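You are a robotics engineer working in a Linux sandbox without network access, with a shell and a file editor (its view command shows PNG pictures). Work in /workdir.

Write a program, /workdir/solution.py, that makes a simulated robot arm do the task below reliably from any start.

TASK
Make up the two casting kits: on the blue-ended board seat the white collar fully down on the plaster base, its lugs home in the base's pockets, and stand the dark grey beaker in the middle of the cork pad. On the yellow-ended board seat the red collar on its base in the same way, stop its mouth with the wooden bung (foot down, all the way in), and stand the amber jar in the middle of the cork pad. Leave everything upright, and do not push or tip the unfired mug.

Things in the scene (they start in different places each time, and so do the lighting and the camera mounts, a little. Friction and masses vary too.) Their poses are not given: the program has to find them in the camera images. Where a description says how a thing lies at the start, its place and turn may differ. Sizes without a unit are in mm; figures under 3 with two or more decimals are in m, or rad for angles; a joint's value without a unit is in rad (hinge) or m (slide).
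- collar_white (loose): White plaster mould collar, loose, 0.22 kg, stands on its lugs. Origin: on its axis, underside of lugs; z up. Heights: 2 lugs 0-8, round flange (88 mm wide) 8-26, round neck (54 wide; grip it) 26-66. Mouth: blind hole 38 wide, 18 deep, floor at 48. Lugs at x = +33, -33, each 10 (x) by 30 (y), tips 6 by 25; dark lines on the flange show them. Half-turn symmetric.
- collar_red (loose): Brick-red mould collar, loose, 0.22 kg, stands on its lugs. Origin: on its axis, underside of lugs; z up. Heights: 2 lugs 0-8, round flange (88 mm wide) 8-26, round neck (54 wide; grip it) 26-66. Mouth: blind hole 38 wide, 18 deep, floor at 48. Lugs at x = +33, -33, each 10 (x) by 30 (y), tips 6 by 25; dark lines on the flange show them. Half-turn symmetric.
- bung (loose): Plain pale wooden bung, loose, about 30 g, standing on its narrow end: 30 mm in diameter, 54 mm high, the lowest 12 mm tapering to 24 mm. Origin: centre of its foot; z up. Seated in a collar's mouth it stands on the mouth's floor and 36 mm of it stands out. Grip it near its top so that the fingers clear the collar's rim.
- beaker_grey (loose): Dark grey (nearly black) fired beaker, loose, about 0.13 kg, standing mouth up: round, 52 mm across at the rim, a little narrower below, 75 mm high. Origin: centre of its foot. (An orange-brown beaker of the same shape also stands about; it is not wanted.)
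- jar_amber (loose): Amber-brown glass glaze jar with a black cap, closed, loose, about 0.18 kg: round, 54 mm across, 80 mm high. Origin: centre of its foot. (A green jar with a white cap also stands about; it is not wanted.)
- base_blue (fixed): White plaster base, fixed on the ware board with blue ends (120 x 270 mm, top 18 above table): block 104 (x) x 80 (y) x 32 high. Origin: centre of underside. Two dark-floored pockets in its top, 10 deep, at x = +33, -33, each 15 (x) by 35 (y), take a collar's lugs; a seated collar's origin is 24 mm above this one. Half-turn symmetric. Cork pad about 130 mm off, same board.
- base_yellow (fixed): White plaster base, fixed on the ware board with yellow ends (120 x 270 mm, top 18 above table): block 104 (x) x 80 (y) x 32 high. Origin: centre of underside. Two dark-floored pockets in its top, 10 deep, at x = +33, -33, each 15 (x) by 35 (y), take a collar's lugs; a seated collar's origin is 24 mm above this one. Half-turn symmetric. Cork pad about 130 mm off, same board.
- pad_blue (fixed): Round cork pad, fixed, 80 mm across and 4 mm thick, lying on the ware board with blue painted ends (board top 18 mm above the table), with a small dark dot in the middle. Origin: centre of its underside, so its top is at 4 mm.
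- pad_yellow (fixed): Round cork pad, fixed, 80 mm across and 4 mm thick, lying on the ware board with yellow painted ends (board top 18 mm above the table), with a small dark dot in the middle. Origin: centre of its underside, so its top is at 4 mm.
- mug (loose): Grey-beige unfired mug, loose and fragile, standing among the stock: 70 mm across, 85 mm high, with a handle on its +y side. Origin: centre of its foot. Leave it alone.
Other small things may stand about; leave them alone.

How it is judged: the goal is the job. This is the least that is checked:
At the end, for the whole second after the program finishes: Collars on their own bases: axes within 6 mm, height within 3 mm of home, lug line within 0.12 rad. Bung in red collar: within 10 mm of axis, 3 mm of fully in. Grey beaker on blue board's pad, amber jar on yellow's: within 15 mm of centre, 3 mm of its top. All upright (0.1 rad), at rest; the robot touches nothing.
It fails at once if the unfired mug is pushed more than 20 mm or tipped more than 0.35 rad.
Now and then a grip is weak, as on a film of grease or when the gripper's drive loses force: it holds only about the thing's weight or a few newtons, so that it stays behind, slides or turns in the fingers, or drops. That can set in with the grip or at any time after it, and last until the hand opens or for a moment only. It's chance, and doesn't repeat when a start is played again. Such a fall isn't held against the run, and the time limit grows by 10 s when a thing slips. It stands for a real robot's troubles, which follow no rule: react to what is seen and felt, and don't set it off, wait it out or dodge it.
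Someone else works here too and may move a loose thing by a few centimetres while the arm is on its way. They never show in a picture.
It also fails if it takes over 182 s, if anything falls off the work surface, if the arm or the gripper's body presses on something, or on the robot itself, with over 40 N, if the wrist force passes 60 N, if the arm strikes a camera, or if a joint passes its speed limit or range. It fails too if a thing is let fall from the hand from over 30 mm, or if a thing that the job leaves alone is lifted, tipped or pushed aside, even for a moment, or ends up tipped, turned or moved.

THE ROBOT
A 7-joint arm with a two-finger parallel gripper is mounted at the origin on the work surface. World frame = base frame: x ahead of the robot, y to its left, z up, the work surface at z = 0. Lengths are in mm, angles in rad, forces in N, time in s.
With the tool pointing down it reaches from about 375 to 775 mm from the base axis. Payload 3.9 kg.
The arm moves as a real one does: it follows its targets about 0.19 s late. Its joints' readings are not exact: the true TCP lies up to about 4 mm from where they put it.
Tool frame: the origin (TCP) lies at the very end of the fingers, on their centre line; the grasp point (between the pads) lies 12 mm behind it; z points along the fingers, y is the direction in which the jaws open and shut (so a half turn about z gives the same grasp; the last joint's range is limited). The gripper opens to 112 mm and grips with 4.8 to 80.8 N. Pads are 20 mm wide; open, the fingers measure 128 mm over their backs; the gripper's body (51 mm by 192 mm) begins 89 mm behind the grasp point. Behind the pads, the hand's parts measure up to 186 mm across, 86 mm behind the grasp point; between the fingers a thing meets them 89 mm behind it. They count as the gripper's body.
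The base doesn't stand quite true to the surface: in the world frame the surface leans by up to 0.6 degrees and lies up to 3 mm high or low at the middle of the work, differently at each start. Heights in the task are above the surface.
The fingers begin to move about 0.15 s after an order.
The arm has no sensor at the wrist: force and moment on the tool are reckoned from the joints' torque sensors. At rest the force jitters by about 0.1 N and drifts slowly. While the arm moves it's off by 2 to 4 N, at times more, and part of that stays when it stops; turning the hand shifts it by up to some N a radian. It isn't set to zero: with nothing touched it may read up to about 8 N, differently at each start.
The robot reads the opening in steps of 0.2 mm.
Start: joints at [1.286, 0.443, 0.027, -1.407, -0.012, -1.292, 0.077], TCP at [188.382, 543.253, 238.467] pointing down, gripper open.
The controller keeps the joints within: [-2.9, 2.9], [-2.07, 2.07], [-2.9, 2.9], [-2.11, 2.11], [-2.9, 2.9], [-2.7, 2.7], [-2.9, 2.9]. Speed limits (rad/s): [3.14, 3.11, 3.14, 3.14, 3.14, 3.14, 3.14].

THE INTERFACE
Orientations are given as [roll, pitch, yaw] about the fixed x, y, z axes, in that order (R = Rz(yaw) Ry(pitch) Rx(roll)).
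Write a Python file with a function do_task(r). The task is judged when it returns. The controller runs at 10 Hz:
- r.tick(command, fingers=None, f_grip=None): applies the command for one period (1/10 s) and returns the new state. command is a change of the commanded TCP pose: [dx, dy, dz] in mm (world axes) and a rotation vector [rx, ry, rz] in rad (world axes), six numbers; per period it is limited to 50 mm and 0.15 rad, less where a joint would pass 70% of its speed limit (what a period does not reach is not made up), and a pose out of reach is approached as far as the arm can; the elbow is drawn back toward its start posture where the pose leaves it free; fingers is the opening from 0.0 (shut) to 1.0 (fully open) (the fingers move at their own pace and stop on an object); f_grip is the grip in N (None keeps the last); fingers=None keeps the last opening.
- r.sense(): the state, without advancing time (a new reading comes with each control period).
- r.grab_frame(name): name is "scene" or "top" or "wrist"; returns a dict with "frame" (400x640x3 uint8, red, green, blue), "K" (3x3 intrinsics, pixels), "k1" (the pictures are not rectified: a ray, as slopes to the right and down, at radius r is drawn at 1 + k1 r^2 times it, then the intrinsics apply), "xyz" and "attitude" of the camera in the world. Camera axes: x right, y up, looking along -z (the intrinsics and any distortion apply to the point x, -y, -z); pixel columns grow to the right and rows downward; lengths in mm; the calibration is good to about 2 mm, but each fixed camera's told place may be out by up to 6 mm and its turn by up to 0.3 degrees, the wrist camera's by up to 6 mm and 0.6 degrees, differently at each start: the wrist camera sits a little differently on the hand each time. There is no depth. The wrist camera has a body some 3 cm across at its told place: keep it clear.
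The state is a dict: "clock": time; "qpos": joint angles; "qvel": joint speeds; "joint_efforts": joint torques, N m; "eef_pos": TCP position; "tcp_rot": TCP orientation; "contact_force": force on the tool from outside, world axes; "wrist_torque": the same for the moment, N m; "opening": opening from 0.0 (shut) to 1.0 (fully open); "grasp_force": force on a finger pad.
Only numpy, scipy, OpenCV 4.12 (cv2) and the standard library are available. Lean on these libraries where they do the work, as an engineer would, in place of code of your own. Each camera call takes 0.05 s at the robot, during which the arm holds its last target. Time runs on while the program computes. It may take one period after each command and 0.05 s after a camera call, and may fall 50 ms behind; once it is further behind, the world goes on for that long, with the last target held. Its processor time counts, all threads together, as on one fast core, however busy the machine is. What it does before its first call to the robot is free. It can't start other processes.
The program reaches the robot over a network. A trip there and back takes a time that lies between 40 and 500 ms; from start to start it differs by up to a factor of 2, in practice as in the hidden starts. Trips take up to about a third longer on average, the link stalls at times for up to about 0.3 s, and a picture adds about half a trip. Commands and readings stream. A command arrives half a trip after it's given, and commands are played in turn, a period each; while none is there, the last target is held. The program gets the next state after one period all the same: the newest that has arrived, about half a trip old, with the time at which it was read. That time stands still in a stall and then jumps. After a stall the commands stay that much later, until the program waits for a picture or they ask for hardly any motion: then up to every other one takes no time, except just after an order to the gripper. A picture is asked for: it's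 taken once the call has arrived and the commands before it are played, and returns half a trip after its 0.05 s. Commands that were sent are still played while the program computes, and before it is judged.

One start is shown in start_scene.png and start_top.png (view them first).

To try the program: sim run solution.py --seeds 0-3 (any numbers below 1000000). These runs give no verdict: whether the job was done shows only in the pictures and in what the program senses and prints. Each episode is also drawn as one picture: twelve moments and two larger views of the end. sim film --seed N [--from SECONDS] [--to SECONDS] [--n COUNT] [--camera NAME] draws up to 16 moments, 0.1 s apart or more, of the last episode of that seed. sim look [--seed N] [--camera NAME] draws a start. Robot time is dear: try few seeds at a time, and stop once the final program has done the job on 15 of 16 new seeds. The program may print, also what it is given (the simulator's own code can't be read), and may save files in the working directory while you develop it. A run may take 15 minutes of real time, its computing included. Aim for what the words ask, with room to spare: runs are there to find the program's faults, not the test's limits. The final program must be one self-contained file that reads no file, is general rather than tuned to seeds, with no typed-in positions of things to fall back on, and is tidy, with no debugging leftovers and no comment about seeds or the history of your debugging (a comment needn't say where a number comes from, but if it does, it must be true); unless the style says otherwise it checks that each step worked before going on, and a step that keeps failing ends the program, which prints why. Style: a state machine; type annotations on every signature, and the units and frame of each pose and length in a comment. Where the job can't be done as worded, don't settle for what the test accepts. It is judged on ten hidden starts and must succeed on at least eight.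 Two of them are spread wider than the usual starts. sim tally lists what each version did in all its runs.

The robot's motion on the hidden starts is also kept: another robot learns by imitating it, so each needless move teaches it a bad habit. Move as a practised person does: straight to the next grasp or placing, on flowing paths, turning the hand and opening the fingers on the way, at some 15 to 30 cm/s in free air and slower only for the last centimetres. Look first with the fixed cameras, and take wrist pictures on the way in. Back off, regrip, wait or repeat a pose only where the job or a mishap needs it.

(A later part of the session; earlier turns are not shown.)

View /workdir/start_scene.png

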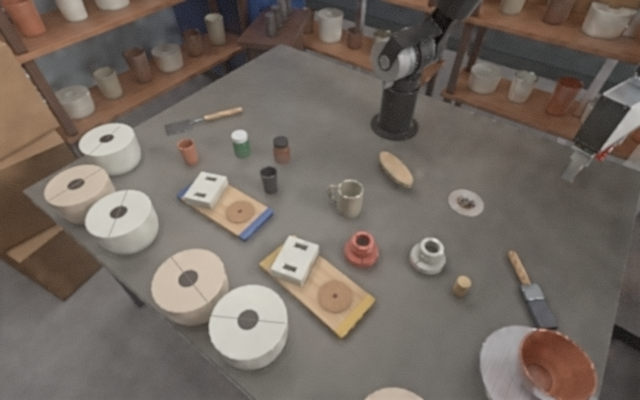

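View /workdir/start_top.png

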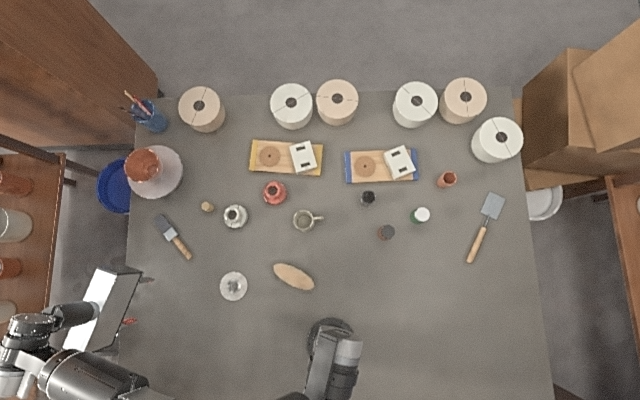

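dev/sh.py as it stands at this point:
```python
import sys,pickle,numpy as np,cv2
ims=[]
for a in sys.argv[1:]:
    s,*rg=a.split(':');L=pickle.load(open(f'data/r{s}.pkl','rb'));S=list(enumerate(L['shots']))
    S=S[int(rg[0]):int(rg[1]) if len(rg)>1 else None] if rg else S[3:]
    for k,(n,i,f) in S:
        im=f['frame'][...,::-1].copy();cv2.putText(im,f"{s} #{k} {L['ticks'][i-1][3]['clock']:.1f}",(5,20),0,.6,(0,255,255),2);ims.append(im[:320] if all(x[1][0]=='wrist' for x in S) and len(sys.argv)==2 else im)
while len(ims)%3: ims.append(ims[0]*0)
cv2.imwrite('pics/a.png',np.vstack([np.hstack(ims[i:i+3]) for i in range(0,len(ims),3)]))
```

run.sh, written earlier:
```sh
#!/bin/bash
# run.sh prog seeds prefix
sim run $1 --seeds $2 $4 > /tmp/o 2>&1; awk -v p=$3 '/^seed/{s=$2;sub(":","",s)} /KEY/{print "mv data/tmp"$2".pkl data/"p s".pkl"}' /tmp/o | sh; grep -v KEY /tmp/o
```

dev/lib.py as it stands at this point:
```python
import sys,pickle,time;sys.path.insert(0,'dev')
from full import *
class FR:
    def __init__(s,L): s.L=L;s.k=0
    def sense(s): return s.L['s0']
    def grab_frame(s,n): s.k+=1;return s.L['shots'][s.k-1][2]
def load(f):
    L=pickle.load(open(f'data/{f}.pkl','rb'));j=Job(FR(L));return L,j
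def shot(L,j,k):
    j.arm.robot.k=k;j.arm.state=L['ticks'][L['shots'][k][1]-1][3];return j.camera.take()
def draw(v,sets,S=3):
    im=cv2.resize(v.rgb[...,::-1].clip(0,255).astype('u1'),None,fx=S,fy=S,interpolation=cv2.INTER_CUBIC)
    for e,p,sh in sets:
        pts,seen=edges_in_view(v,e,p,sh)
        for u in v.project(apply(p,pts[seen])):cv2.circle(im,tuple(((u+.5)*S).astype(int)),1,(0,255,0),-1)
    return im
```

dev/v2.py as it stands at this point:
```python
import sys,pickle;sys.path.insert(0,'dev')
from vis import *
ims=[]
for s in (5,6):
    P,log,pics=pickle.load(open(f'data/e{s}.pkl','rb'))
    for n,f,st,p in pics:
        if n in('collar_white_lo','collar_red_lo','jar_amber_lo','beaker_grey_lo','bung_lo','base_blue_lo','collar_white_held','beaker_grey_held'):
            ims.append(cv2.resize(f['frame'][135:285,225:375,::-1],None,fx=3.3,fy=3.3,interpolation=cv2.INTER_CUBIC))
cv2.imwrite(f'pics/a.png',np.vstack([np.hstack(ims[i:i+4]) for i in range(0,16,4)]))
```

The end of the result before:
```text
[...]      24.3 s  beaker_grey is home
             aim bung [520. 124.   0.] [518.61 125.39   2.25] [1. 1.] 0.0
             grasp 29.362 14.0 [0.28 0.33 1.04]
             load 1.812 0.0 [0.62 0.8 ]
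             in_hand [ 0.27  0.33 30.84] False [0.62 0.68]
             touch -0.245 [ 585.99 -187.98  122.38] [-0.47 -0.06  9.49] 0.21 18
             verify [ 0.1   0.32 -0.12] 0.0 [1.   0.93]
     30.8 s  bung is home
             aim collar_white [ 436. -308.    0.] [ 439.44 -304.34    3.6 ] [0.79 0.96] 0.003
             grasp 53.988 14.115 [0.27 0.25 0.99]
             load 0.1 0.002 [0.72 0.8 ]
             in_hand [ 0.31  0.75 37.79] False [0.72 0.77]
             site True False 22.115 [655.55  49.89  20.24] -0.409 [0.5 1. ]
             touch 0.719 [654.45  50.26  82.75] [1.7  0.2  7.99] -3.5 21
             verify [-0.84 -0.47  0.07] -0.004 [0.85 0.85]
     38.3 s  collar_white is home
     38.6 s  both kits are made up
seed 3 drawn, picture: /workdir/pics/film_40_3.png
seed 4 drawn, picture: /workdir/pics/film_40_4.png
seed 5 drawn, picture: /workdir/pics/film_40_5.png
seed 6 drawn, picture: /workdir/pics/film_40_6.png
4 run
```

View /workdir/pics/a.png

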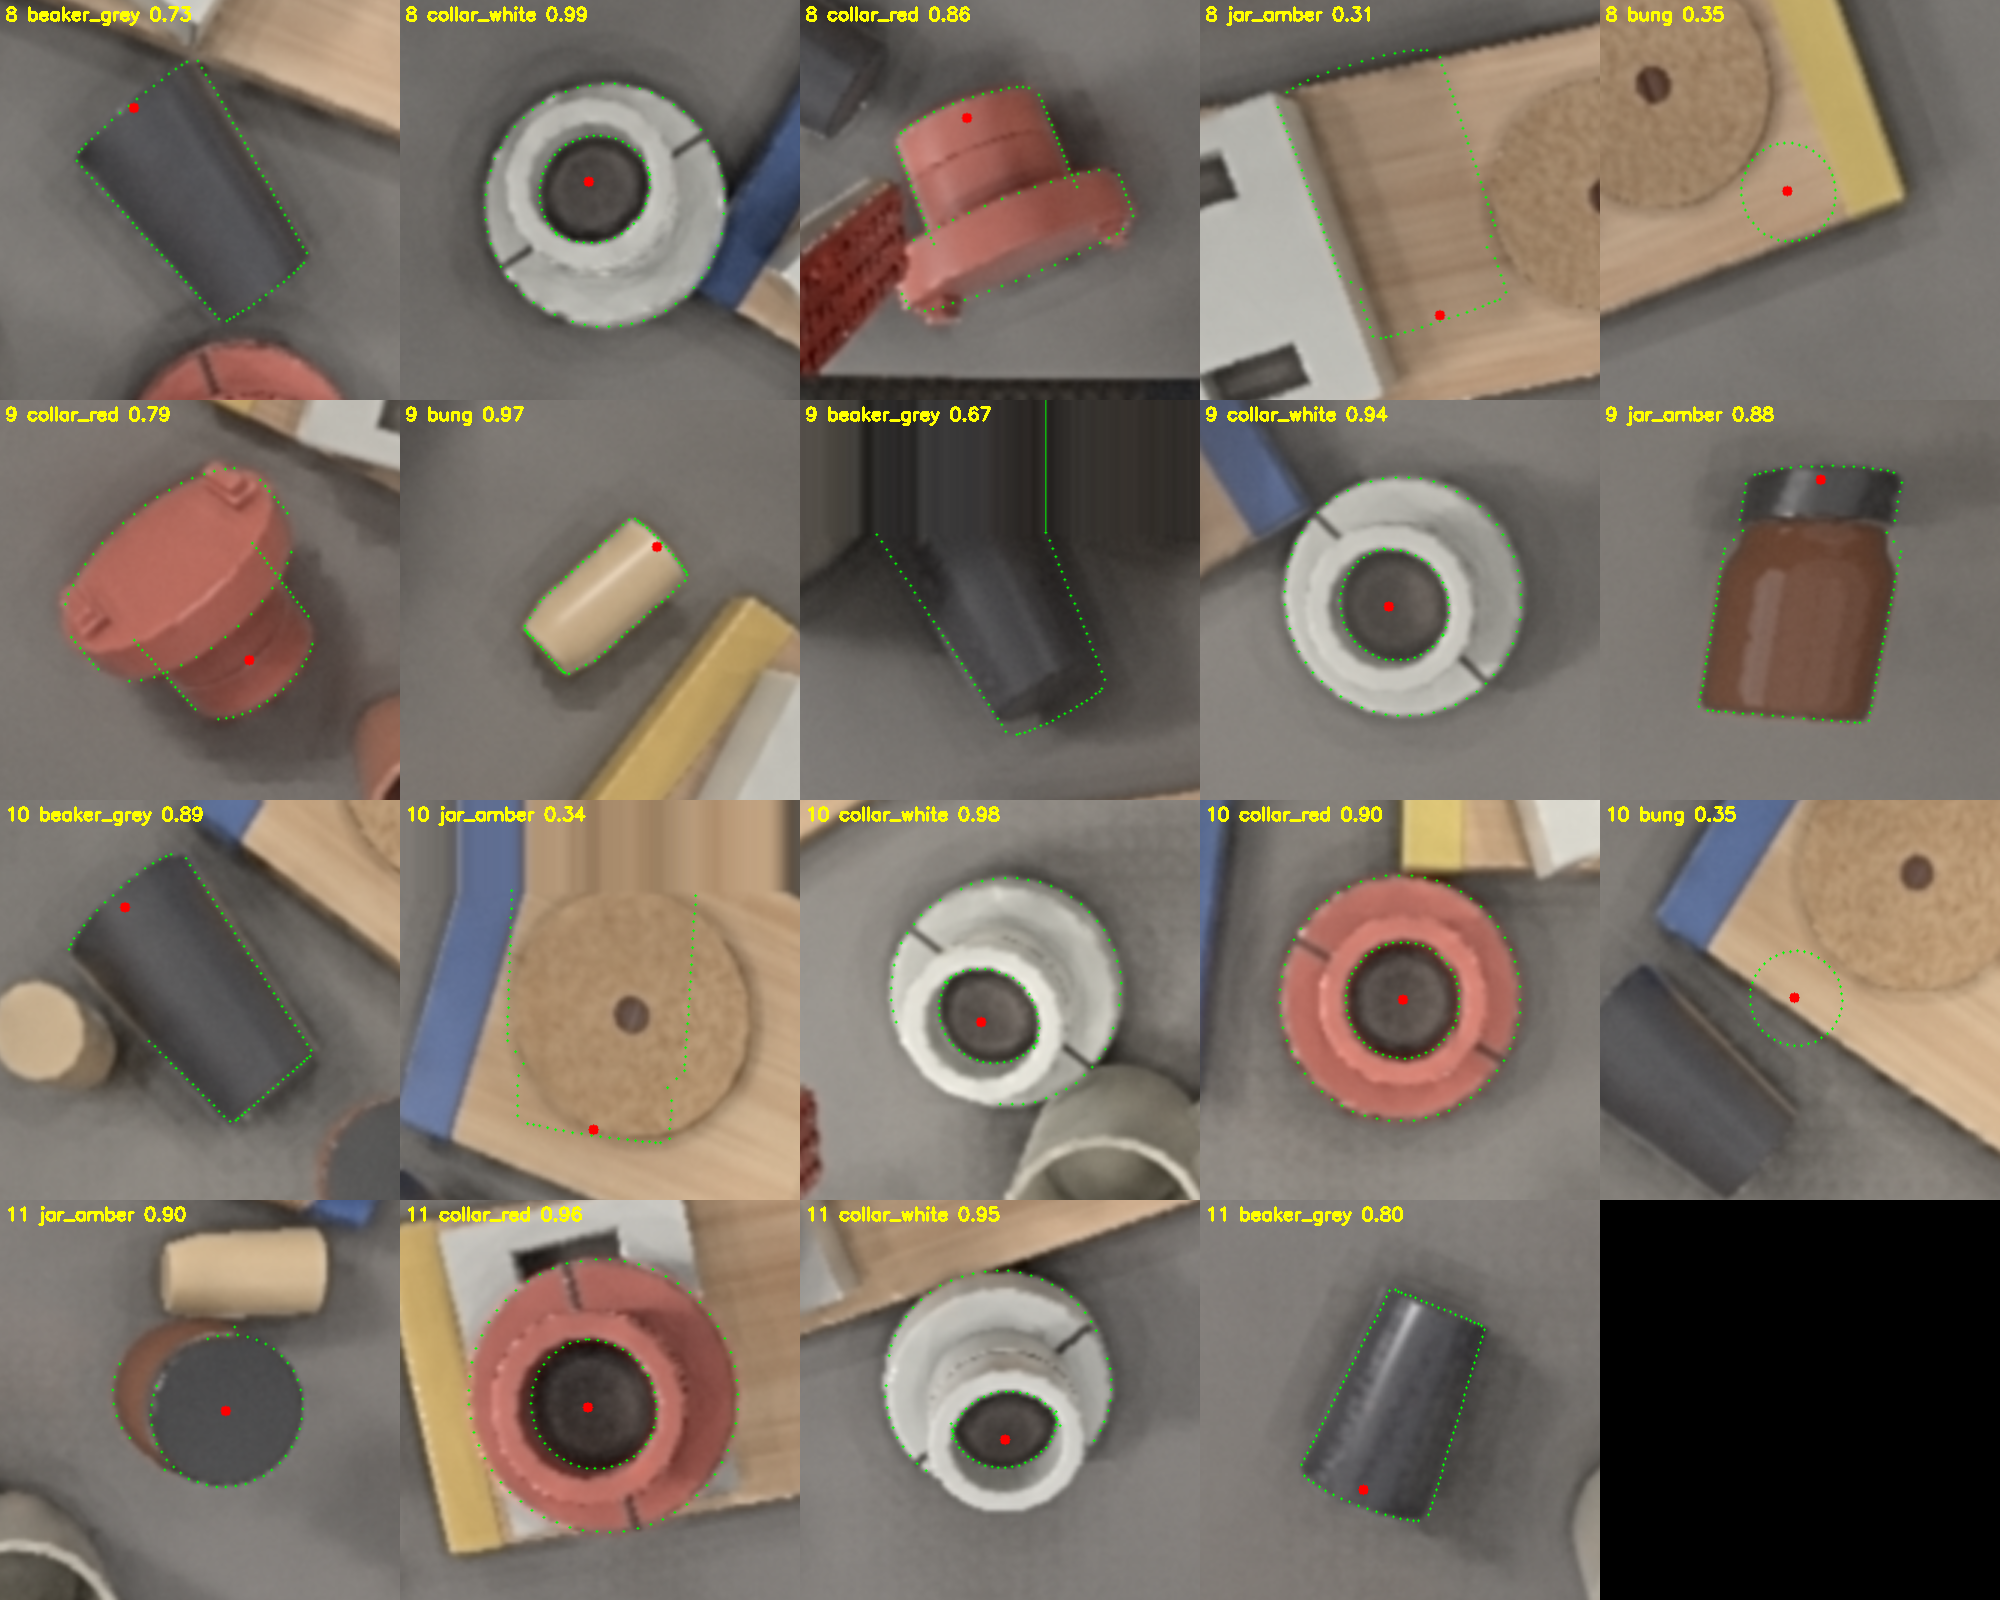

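```bash
cd /workdir; cat > dev/drop.py <<'E'

_rng = np.random.default_rng()
_WHO = set(_rng.choice(['collar_white', 'collar_red', 'bung', 'beaker_grey', 'jar_amber'], 2, replace=False, p=[.14,.14,.18,.27,.27]))
_at = [10**9]
_tick = _R.tick
def _dtick(s, c, fingers=None, f_grip=None):
    n = len(_LOG['ticks'])
    if _at[0] <= n < _at[0] + 2: fingers = (_at[1] + 5) / 112
    return _tick(s, c, fingers, f_grip)
_R.tick = _dtick
_head = Job.head_for
def _dhead(s, goal, lift=0.0, holding=False):
    _head(s, goal, lift, holding)
    if holding and s.thing.name in _WHO:
        _WHO.discard(s.thing.name); _at[:] = [len(_LOG['ticks']) + int(len(s.arm.plan) * _rng.uniform(0.25, 0.95)), s.held_width]
        print('   (forced drop of', s.thing.name, ')')
Job.head_for = _dhead
E
cat > dev/gd.sh <<'E'
#!/bin/bash
cd /workdir; cat dev/p1.py dev/p2.py dev/tail.py dev/drop.py > dev/fulld.py; dev/run.sh dev/fulld.py $1 d | grep -v -e ' site ' -e in_hand -e ' load ' -e drawn
E
chmod +x dev/gd.sh
cat > dev/pl.py <<'E'
import sys,pickle,numpy as np,cv2
im=np.full((len(sys.argv[1:])*450,1900,3),255,'u1')
for k,f in enumerate(sys.argv[1:]):
    L=pickle.load(open(f'data/{f}.pkl','rb'));T=[t[3] for t in L['ticks']];t=np.array([s['clock'] for s in T]);P=np.array([s['eef_pos'] for s in T]);ok=np.r_[True,np.diff(t)>0];T=[a for a,b in zip(T,ok) if b];t=t[ok];P=P[ok]
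    v=np.r_[0,np.linalg.norm(np.diff(P,axis=0),axis=1)/np.diff(t)];y0=k*450+420
    def line(x,y,c):cv2.polylines(im,[np.c_[x,y].astype('i4')],False,c,1,cv2.LINE_AA)
    X=t*1350/t[-1]
    for g in(0,100,200,300):line([0,1350],[y0-g]*2,(220,220,220))
    line(X,y0-v,(0,0,255));line(X,y0-P[:,2],(255,0,0));line(X,y0-np.array([s['opening']*60 for s in T]),(0,160,0));line(X,y0-340-np.array([s['tcp_rot'][2]*40 for s in T]),(160,0,160))
    for n,i,_ in L['shots'][3:]:x=L['ticks'][i-1][3]['clock']*1350/t[-1];line([x,x],[y0,y0+20],(0,0,0))
    line(1650-P[:,1]*.45,y0-P[:,0]*.45,(0,0,0));cv2.putText(im,f'{f} {t[-1]:.0f}s',(5,y0-380),0,.6,(0,0,0))
cv2.imwrite('pics/a.png',im)
E
python3 dev/pl.py r3 r4 r5 r6; dev/gd.sh 12-15
```

View /workdir/pics/a.png

```text
seed 12: ran (55.53 s, 6.79 s of it while the program computed)
  peaks (forces smoothed over 0.04 s; joint_speed as a share of its limit): {'wrist_N': 23.32, 'joint_speed': 0.28}
  printed:
             aim collar_red [468. 388.   0.] [460.62 390.27   1.09] [0.85 0.97] 0.001
             grasp 53.988 13.991 [-0.46  1.32  0.62]
             touch 2.117 [645.25 289.82  82.54] [0.47 1.71 5.02] -3.138 20
             verify [ 0.25 -0.89  0.22] -0.015 [0.85 0.99]
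      8.6 s  collar_red is home
             aim bung [540. 244.   0.] [534.39 244.87   2.83] [1.   0.95] 0.0
             grasp 29.599 13.981 [0.1  0.61 0.26]
       (forced drop of bung )
     12.1 s  bung has shifted in the fingers
             touch 27.419 [645.9  288.23 159.93] [2.22 2.5  2.97] -1.996 5
     12.4 s  bung slipped out of the fingers
             verify [ 1.18  1.19 -9.63] -0.0 [1.   0.57]
     13.6 s  bung is home
             aim collar_white [428.   4.   0.] [426.27   3.31   2.37] [0.78 0.99] 0.007
             grasp 53.988 14.144 [0.46 0.05 1.24]
       (forced drop of collar_white )
             touch 27.971 [631.16 -32.43 111.17] [ 0.18  3.94 -1.69] -0.685 4
     18.5 s  collar_white slipped out of the fingers
             verify [-7.89  1.99 -0.91] 0.0 [1.   0.22]
             look_for [(0.93, 0.29), (0.74, 0.12), (1.0, 0.28), (1.0, 0.3), (1.0, 0.53)]
             verify [0. 0. 0.] 0.0 [0. 0.]
             look_for [(1.0, 0.29), (1.0, 0.66), (0.88, 0.24), (0.85, 0.24), (0.0, 0.0)]
     22.0 s  collar_white is found lying at [396.   3.]
             look_for [(0.85, 0.26), (1.0, 0.69), (0.0, 0.0), (0.0, 0.0), (0.0, 0.0)]
             side True 86.19 inf [397.07   9.12  24.48] 78 [ 0.09  0.94 -0.32]
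             side False 2.813 3.232 [397.46  13.16  21.99] 78 [ 0.09  0.94 -0.32]
             grasp 53.988 19.587 [-0.55  0.02  0.76]
             touch -3.398 [369.64 243.55  22.2 ] [0.2  1.38 5.07] -3.536 32
     35.0 s  collar_white had to be moved to a free spot
             look_for [(0.9, 0.3), (1.0, 0.29), (0.0, 0.0), (0.0, 0.0), (0.0, 0.0)]
     37.9 s  collar_white has rolled on
             verify [0. 0. 0.] 0.0 [0. 0.]
             look_for [(0.86, 0.25), (1.0, 0.8), (0.0, 0.0), (0.0, 0.0), (0.62, 0.27)]
     39.3 s  collar_white is found lying at [375. 235.]
             look_for [(0.88, 0.31), (1.0, 0.34), (0.0, 0.0), (0.0, 0.0), (0.0, 0.0)]
     41.0 s  collar_white has rolled on
             verify [0. 0. 0.] 0.0 [0. 0.]
             look_for [(1.0, 0.25), (1.0, 0.83), (0.0, 0.0), (0.0, 0.0), (0.62, 0.33)]
     42.4 s  collar_white is found lying at [375. 234.]
             look_for [(0.88, 0.27), (1.0, 0.33), (0.0, 0.0), (0.0, 0.0), (0.0, 0.0)]
     44.0 s  collar_white has rolled on
             verify [0. 0. 0.] 0.0 [0. 0.]
             look_for [(0.88, 0.28), (1.0, 0.64), (0.0, 0.0), (0.0, 0.0), (0.68, 0.17)]
     45.5 s  collar_white is found lying at [375. 235.]
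             look_for [(0.85, 0.21), (1.0, 0.28), (0.0, 0.0), (0.0, 0.0), (0.0, 0.0)]
     47.2 s  collar_white has rolled on
             verify [0. 0. 0.] 0.0 [0. 0.]
             look_for [(0.88, 0.28), (1.0, 0.86), (0.0, 0.0), (0.0, 0.0), (0.72, 0.16)]
     48.8 s  collar_white is found lying at [375. 234.]
             look_for [(0.88, 0.31), (1.0, 0.33), (0.0, 0.0), (0.0, 0.0), (0.0, 0.0)]
     50.7 s  collar_white has rolled on
             verify [0. 0. 0.] 0.0 [0. 0.]
             look_for [(0.96, 0.26), (1.0, 0.83), (0.0, 0.0), (0.0, 0.0), (0.62, 0.32)]
     52.1 s  collar_white is found lying at [375. 234.]
             look_for [(0.87, 0.23), (1.0, 0.37), (0.0, 0.0), (0.0, 0.0), (0.0, 0.0)]
     53.8 s  collar_white has rolled on
    Giving up: collar_white went wrong 8 times; the last time it has rolled on
seed 13: ran (16.52 s, 1.72 s of it while the program computed)
  peaks (forces smoothed over 0.04 s; joint_speed as a share of its limit): {'wrist_N': 10.25, 'joint_speed': 0.37}
  printed:
             aim beaker_grey [488. 380.   0.] [484.78 382.04   2.17] [0.89 0.8 ] 0.0
             grasp 50.91 13.874 [0.38 0.4  0.81]
       (forced drop of beaker_grey )
      6.1 s  beaker_grey slipped out of the fingers
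             verify [ 3.19  1.77 -1.63] 0.0 [1.   0.16]
             look_for [(1.0, 0.54), (0.9, 0.14), (0.0, 0.0), (0.0, 0.0), (0.0, 0.0)]
             verify [4.24 0.03 3.2 ] -0.0 [1.  0.3]
             look_for [(1.0, 0.42), (0.87, 0.44), (0.0, 0.0), (0.0, 0.0), (0.0, 0.0)]
             verify [0. 0. 0.] 0.0 [0. 0.]
             look_for [(1.0, 0.56), (1.0, 0.06), (0.0, 0.0), (0.0, 0.0), (0.0, 0.0)]
             verify [-5.88 -1.49 -1.84] -0.0 [0.68 0.15]
             look_for [(0.66, 0.32), (0.0, 0.0), (0.0, 0.0), (0.0, 0.0), (0.0, 0.0)]
    Giving up: beaker_grey is nowhere to be seen
seed 14: ran (74.63 s, 5.86 s of it while the program computed)
  peaks (forces smoothed over 0.04 s; joint_speed as a share of its limit): {'wrist_N': 19.94, 'joint_speed': 0.32}
  printed:
             aim collar_white [504. 328.   0.] [503.44 327.72  -0.52] [0.87 0.99] 0.005
             grasp 53.988 14.12 [0.19 0.44 0.64]
      6.2 s  collar_white hides its place
             touch 0.324 [ 600.93 -140.32   81.23] [-1.56  2.55  4.99] -3.805 22
             verify [ 0.32 -0.22 -0.19] 0.015 [0.92 0.87]
     11.2 s  collar_white is home
             aim beaker_grey [ 456. -200.    0.] [ 455.49 -203.78    2.05] [1.   0.95] 0.0
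             grasp 50.436 15.026 [-0.54  0.78 -1.11]
             touch -5.175 [ 612.86 -271.51   65.35] [-0.56  2.84  8.87] -0.954 22
             verify [0.1  0.14 1.44] -0.0 [1.   0.93]
     18.6 s  beaker_grey is home
             aim jar_amber [ 448. -432.    0.] [ 449.9  -439.31    1.17] [0.78 0.77] 0.003
             grasp 52.567 14.731 [0.12 0.33 0.42]
       (forced drop of jar_amber )
     25.1 s  jar_amber slipped out of the fingers
             verify [2.93 2.76 1.31] -0.0 [0.78 0.21]
             look_for [(0.78, 0.32), (0.0, 0.0), (0.78, 0.31), (0.76, 0.36), (1.0, 0.94)]
     26.4 s  jar_amber is found lying at [653. 208.]
             look_for [(0.78, 0.13), (1.0, 0.11), (0.79, 0.13), (0.78, 0.21), (1.0, 0.53)]
             side True 0.928 1.072 [649.88 216.98  37.66] 77 [-0.05 -1.   -0.02]
             grasp 53.041 19.649 [0.86 0.26 0.76]
             touch 0.438 [545.27 194.79  32.4 ] [ 1.96 -0.48  6.59] -3.344 34
     40.1 s  jar_amber had to be stood up
             aim jar_amber [550.   200.     0.69] [538.53 178.65   0.89] [0.8  0.09] 0.0
     42.9 s  jar_amber is not where it was expected
             verify [-2.41 -3.54 -0.63] -0.0 [0.41 0.24]
             look_for [(0.29, 0.61), (0.74, 0.43), (0.0, 0.0), (0.0, 0.0), (0.0, 0.0)]
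             verify [0. 0. 0.] 0.0 [0. 0.]
             look_for [(0.4, 0.56), (1.0, 0.26), (0.82, 0.26), (0.0, 0.0), (0.0, 0.0)]
             verify [-1.26  1.25 -1.31] 0.0 [0.19 0.  ]
             look_for [(0.81, 0.23), (1.0, 0.71), (0.46, 0.38), (0.55, 0.18), (0.0, 0.0)]
     48.1 s  jar_amber is found lying at [563. 197.]
             look_for [(0.8, 0.11), (1.0, 0.34), (0.0, 0.0), (0.0, 0.0), (0.0, 0.0)]
     50.9 s  jar_amber has rolled on
             verify [-1.92  1.34  0.59] -0.0 [0.5  0.17]
             look_for [(0.6, 0.69), (0.62, 0.5), (0.0, 0.0), (0.42, 0.24), (0.0, 0.0)]
     52.2 s  jar_amber is found standing at [390. 208.]
             aim jar_amber [389.51 207.88 -35.34] [358.88 214.77 -35.3 ] [0.82 0.14] 0.002
     54.0 s  jar_amber is not where it was expected
             verify [0. 0. 0.] 0.0 [0. 0.]
             look_for [(0.59, 0.47), (0.68, 0.34), (0.3, 0.17), (0.0, 0.0), (0.0, 0.0)]
             verify [0. 0. 0.] 0.0 [0. 0.]
             look_for [(0.5, 0.53), (0.69, 0.33), (0.84, 0.3), (0.0, 0.0), (0.0, 0.0)]
             verify [0. 0. 0.] 0.0 [0. 0.]
             look_for [(0.69, 0.33), (0.81, 0.74), (0.0, 0.0), (0.0, 0.0), (0.0, 0.0)]
     59.2 s  jar_amber is found lying at [566. 195.]
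             look_for [(0.79, 0.19), (1.0, 0.23), (0.0, 0.0), (0.0, 0.0), (0.0, 0.0)]
     62.0 s  jar_amber has rolled on
             verify [-1.54  1.18  0.64] -0.0 [0.53 0.19]
             look_for [(0.57, 0.72), (0.6, 0.57), (0.0, 0.0), (0.46, 0.19), (0.0, 0.0)]
     63.4 s  jar_amber is found standing at [393. 207.]
             aim jar_amber [393.42 207.35 -27.34] [383.63 209.19 -29.6 ] [0.8  0.12] 0.002
     65.0 s  jar_amber is not where it was expected
             verify [0. 0. 0.] 0.0 [0. 0.]
             look_for [(0.6, 0.46), (1.0, 0.38), (0.34, 0.07), (0.0, 0.0), (0.0, 0.0)]
             verify [0. 0. 0.] 0.0 [0. 0.]
             look_for [(0.49, 0.44), (0.62, 0.34), (0.84, 0.28), (0.0, 0.0), (0.0, 0.0)]
             verify [0. 0. 0.] 0.0 [0. 0.]
             look_for [(0.69, 0.36), (0.82, 0.68), (0.0, 0.0), (0.0, 0.0), (0.0, 0.0)]
     70.1 s  jar_amber is found lying at [566. 195.]
             look_for [(0.79, 0.25), (1.0, 0.25), (0.0, 0.0), (0.0, 0.0), (0.0, 0.0)]
     73.0 s  jar_amber has rolled on
    Giving up: jar_amber went wrong 8 times; the last time it has rolled on
seed 15: ran (65.53 s, 1.22 s of it while the program computed)
  peaks (forces smoothed over 0.04 s; joint_speed as a share of its limit): {'wrist_N': 22.89, 'joint_speed': 0.36}
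  printed:
             aim beaker_grey [456. 328.   0.] [455.54 325.11  -1.68] [0.81 0.69] 0.0
             grasp 49.726 13.937 [-0.34  0.81  0.45]
       (forced drop of beaker_grey )
      5.1 s  beaker_grey slipped out of the fingers
             verify [ 4.66 -4.54 -2.92] 0.0 [1.   0.25]
             look_for [(0.94, 0.21), (0.97, 0.85), (0.0, 0.0), (0.0, 0.0), (0.0, 0.0)]
      6.4 s  beaker_grey is found lying at [431. 341.]
             look_for [(1.0, 0.49), (1.0, 0.85), (0.0, 0.0), (0.0, 0.0), (0.0, 0.0)]
             side True 0.901 0.62 [436.25 339.1   13.99] 75 [-0.87  0.49  0.03]
             grasp 48.778 19.686 [ 0.27 -0.12  0.32]
             touch 3.384 [438.16 337.82  35.19] [-1.62 -1.26  4.97] -2.7 26
     19.9 s  beaker_grey had to be stood up
             aim beaker_grey [445.   340.    -1.34] [446.92 340.73   2.78] [1.   0.94] 0.0
             grasp 50.436 13.843 [ 0.4  -0.23  1.04]
             touch 2.304 [601.26 270.43  73.57] [-2.13  0.56  7.26] -1.347 14
             verify [-0.1   0.98  3.28] -0.0 [1.   0.94]
     26.9 s  beaker_grey is home
             aim collar_red [468.  24.   0.] [467.17  18.18  -0.61] [0.75 0.94] 0.001
             grasp 53.514 14.003 [ 0.42 -0.76  1.42]
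             touch 0.373 [ 659.96 -117.29   79.49] [-0.55  0.84  6.15] -0.596 23
             verify [-0.63 -0.58 -0.43] -0.002 [0.86 1.  ]
     34.5 s  collar_red is home
             aim jar_amber [ 572. -368.    0.] [ 576.09 -375.23   -3.  ] [0.68 0.83] 0.001
             grasp 51.857 14.425 [ 0.09  0.28 -0.21]
       (forced drop of jar_amber )
             touch 24.813 [ 654.22 -243.93   90.83] [ 1.14 -4.37  6.69] 1.614 4
             verify [ 1.35 -3.61  0.29] -0.0 [0.78 0.21]
     39.7 s  jar_amber is not home
             verify [-2.29  5.27  2.7 ] 0.0 [0.76 0.28]
             look_for [(0.6, 0.06), (0.82, 0.23), (0.6, 1.0), (0.6, 1.0), (0.72, 0.38)]
     40.9 s  jar_amber is found standing at [ 659. -263.]
             aim jar_amber [ 658.73 -262.99   25.53] [ 658.77 -264.36   12.88] [0.78 0.77] 0.004
             grasp 53.041 14.007 [0.24 0.28 0.71]
     44.3 s  jar_amber has shifted in the fingers
             touch -1.728 [ 655.27 -240.44   59.6 ] [-0.88 -3.78  8.87] 0.517 21
             verify [0.28 1.   0.24] 0.0 [0.79 0.94]
     47.2 s  jar_amber is home
             aim collar_white [ 408. -368.    0.] [ 404.56 -378.28   -4.91] [0.69 0.92] 0.001
     48.6 s  collar_white is 11 mm from where it was expected and not in full view
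             aim collar_white [ 404.56 -378.28   -4.91] [ 406.61 -377.94   -3.67] [0.86 1.  ] 0.005
             grasp 53.988 13.998 [-0.4  -0.48  1.18]
             touch 0.773 [586.82 133.45  80.87] [-1.3  -1.16  5.39] -0.14 23
             verify [ 0.33 -0.31 -0.29] 0.004 [0.82 0.83]
     56.1 s  collar_white is home
             aim bung [488. 196.   0.] [482.17 193.29  -0.74] [1. 1.] 0.0
             grasp 29.362 13.999 [-0.08  0.88  0.66]
             touch -1.222 [ 661.17 -117.01  118.13] [ 0.08 -1.22 11.08] 2.084 20
             verify [ 0.41 -0.51  3.88] 0.0 [1.  0.8]
     63.8 s  bung is home
     64.2 s  both kits are made up
4 run
```

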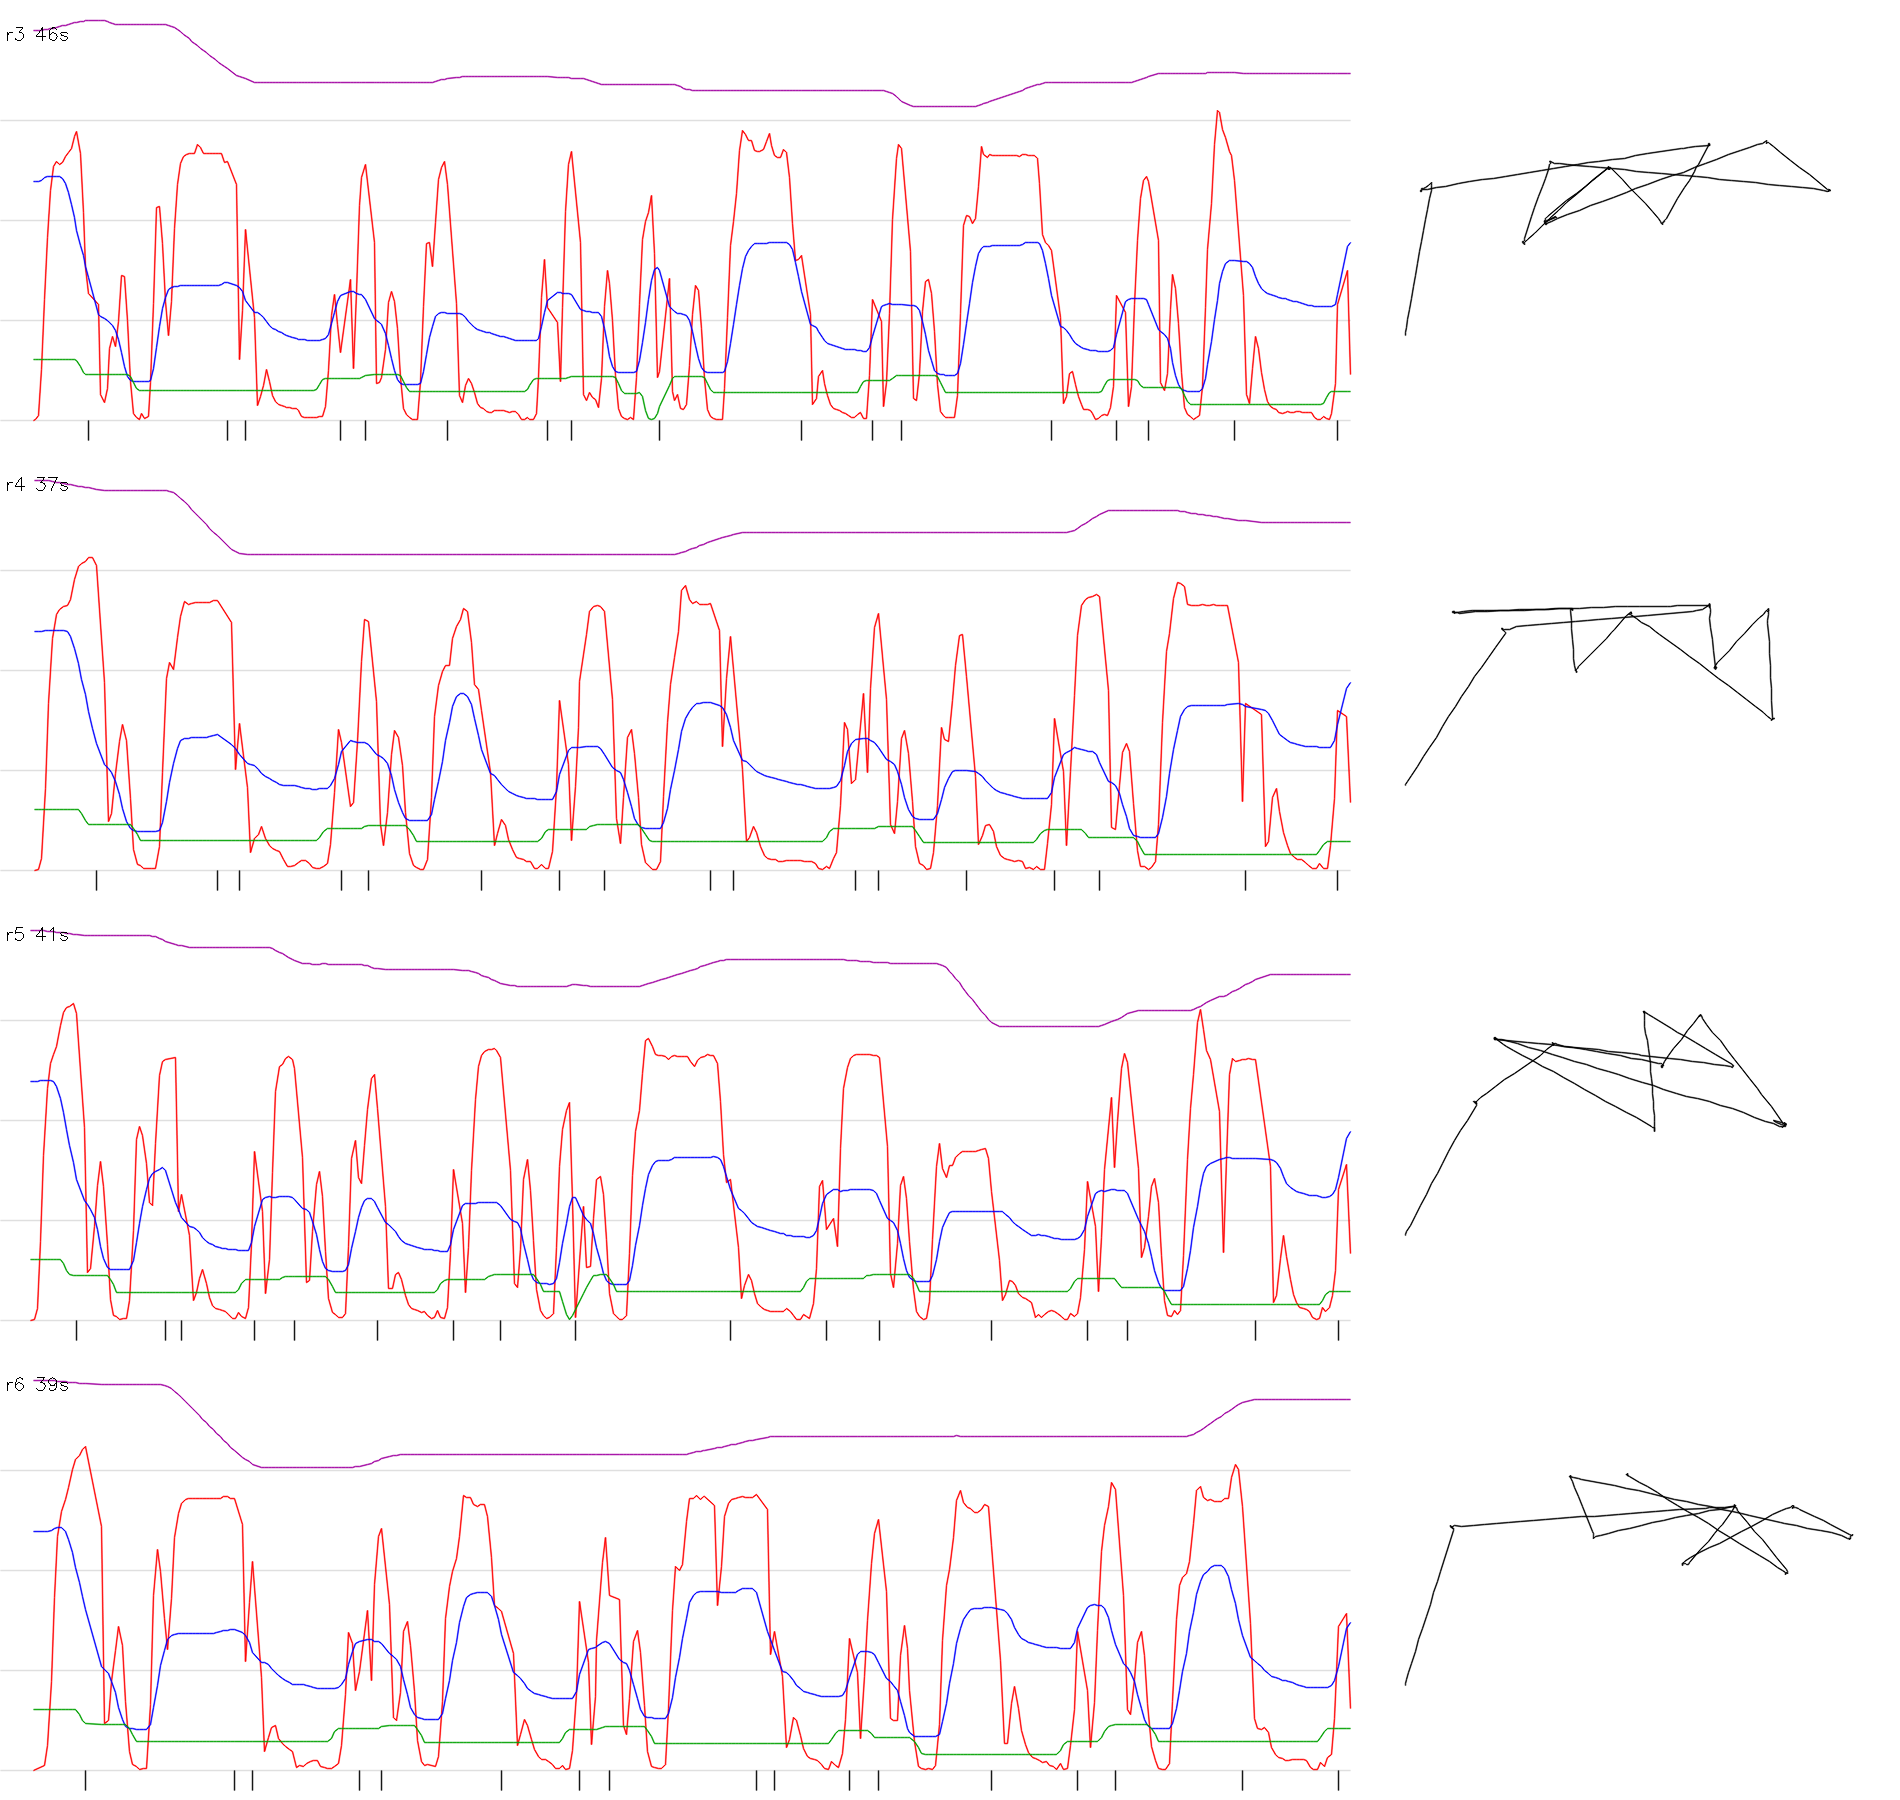

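```bash
cd /workdir; sed -i 's/open(f.data\/r{s}.pkl.,/open(f"data\/{s}.pkl",/' dev/sh.py; sed -i 's/data\/r{sys/data\/{sys/' dev/tk.py; python3 - <<'E'
import pickle
for s in (12,13,14,15):
    L=pickle.load(open(f'/workdir/data/d{s}.pkl','rb'));print(s,[(k,round(L['ticks'][i-1][3]['clock'],1)) for k,(n,i,f) in enumerate(L['shots']) if k>2])
E
python3 dev/sh.py d12:8:10 d12:13:17 d13:4:7 d14:14:20
```

View /workdir/pics/a.png

```text
12 [(3, 2.4), (4, 4.6), (5, 5.6), (6, 8.6), (7, 9.5), (8, 12.1), (9, 13.6), (10, 15.1), (11, 17.7), (12, 18.3), (13, 19.6), (14, 22.0), (15, 24.4), (16, 37.9), (17, 39.3), (18, 41.0), (19, 42.4), (20, 44.0), (21, 45.5), (22, 47.2), (23, 48.8), (24, 50.7), (25, 52.1), (26, 53.8)]
13 [(3, 2.5), (4, 7.5), (5, 9.3), (6, 11.4), (7, 14.5)]
14 [(3, 2.5), (4, 6.2), (5, 7.1), (6, 8.0), (7, 11.2), (8, 12.6), (9, 15.8), (10, 18.6), (11, 19.7), (12, 24.8), (13, 26.4), (14, 27.8), (15, 42.9), (16, 44.2), (17, 46.0), (18, 48.1), (19, 50.9), (20, 52.2), (21, 54.0), (22, 55.7), (23, 57.1), (24, 59.2), (25, 62.0), (26, 63.4), (27, 65.0), (28, 66.6), (29, 68.1), (30, 70.1), (31, 73.0)]
15 [(3, 2.6), (4, 6.4), (5, 7.9), (6, 21.9), (7, 24.7), (8, 26.9), (9, 28.3), (10, 30.9), (11, 31.4), (12, 34.5), (13, 35.8), (14, 38.7), (15, 39.7), (16, 40.9), (17, 42.0), (18, 44.3), (19, 47.2), (20, 48.6), (21, 49.0), (22, 53.1), (23, 56.1), (24, 57.4), (25, 61.1), (26, 63.8)]
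```

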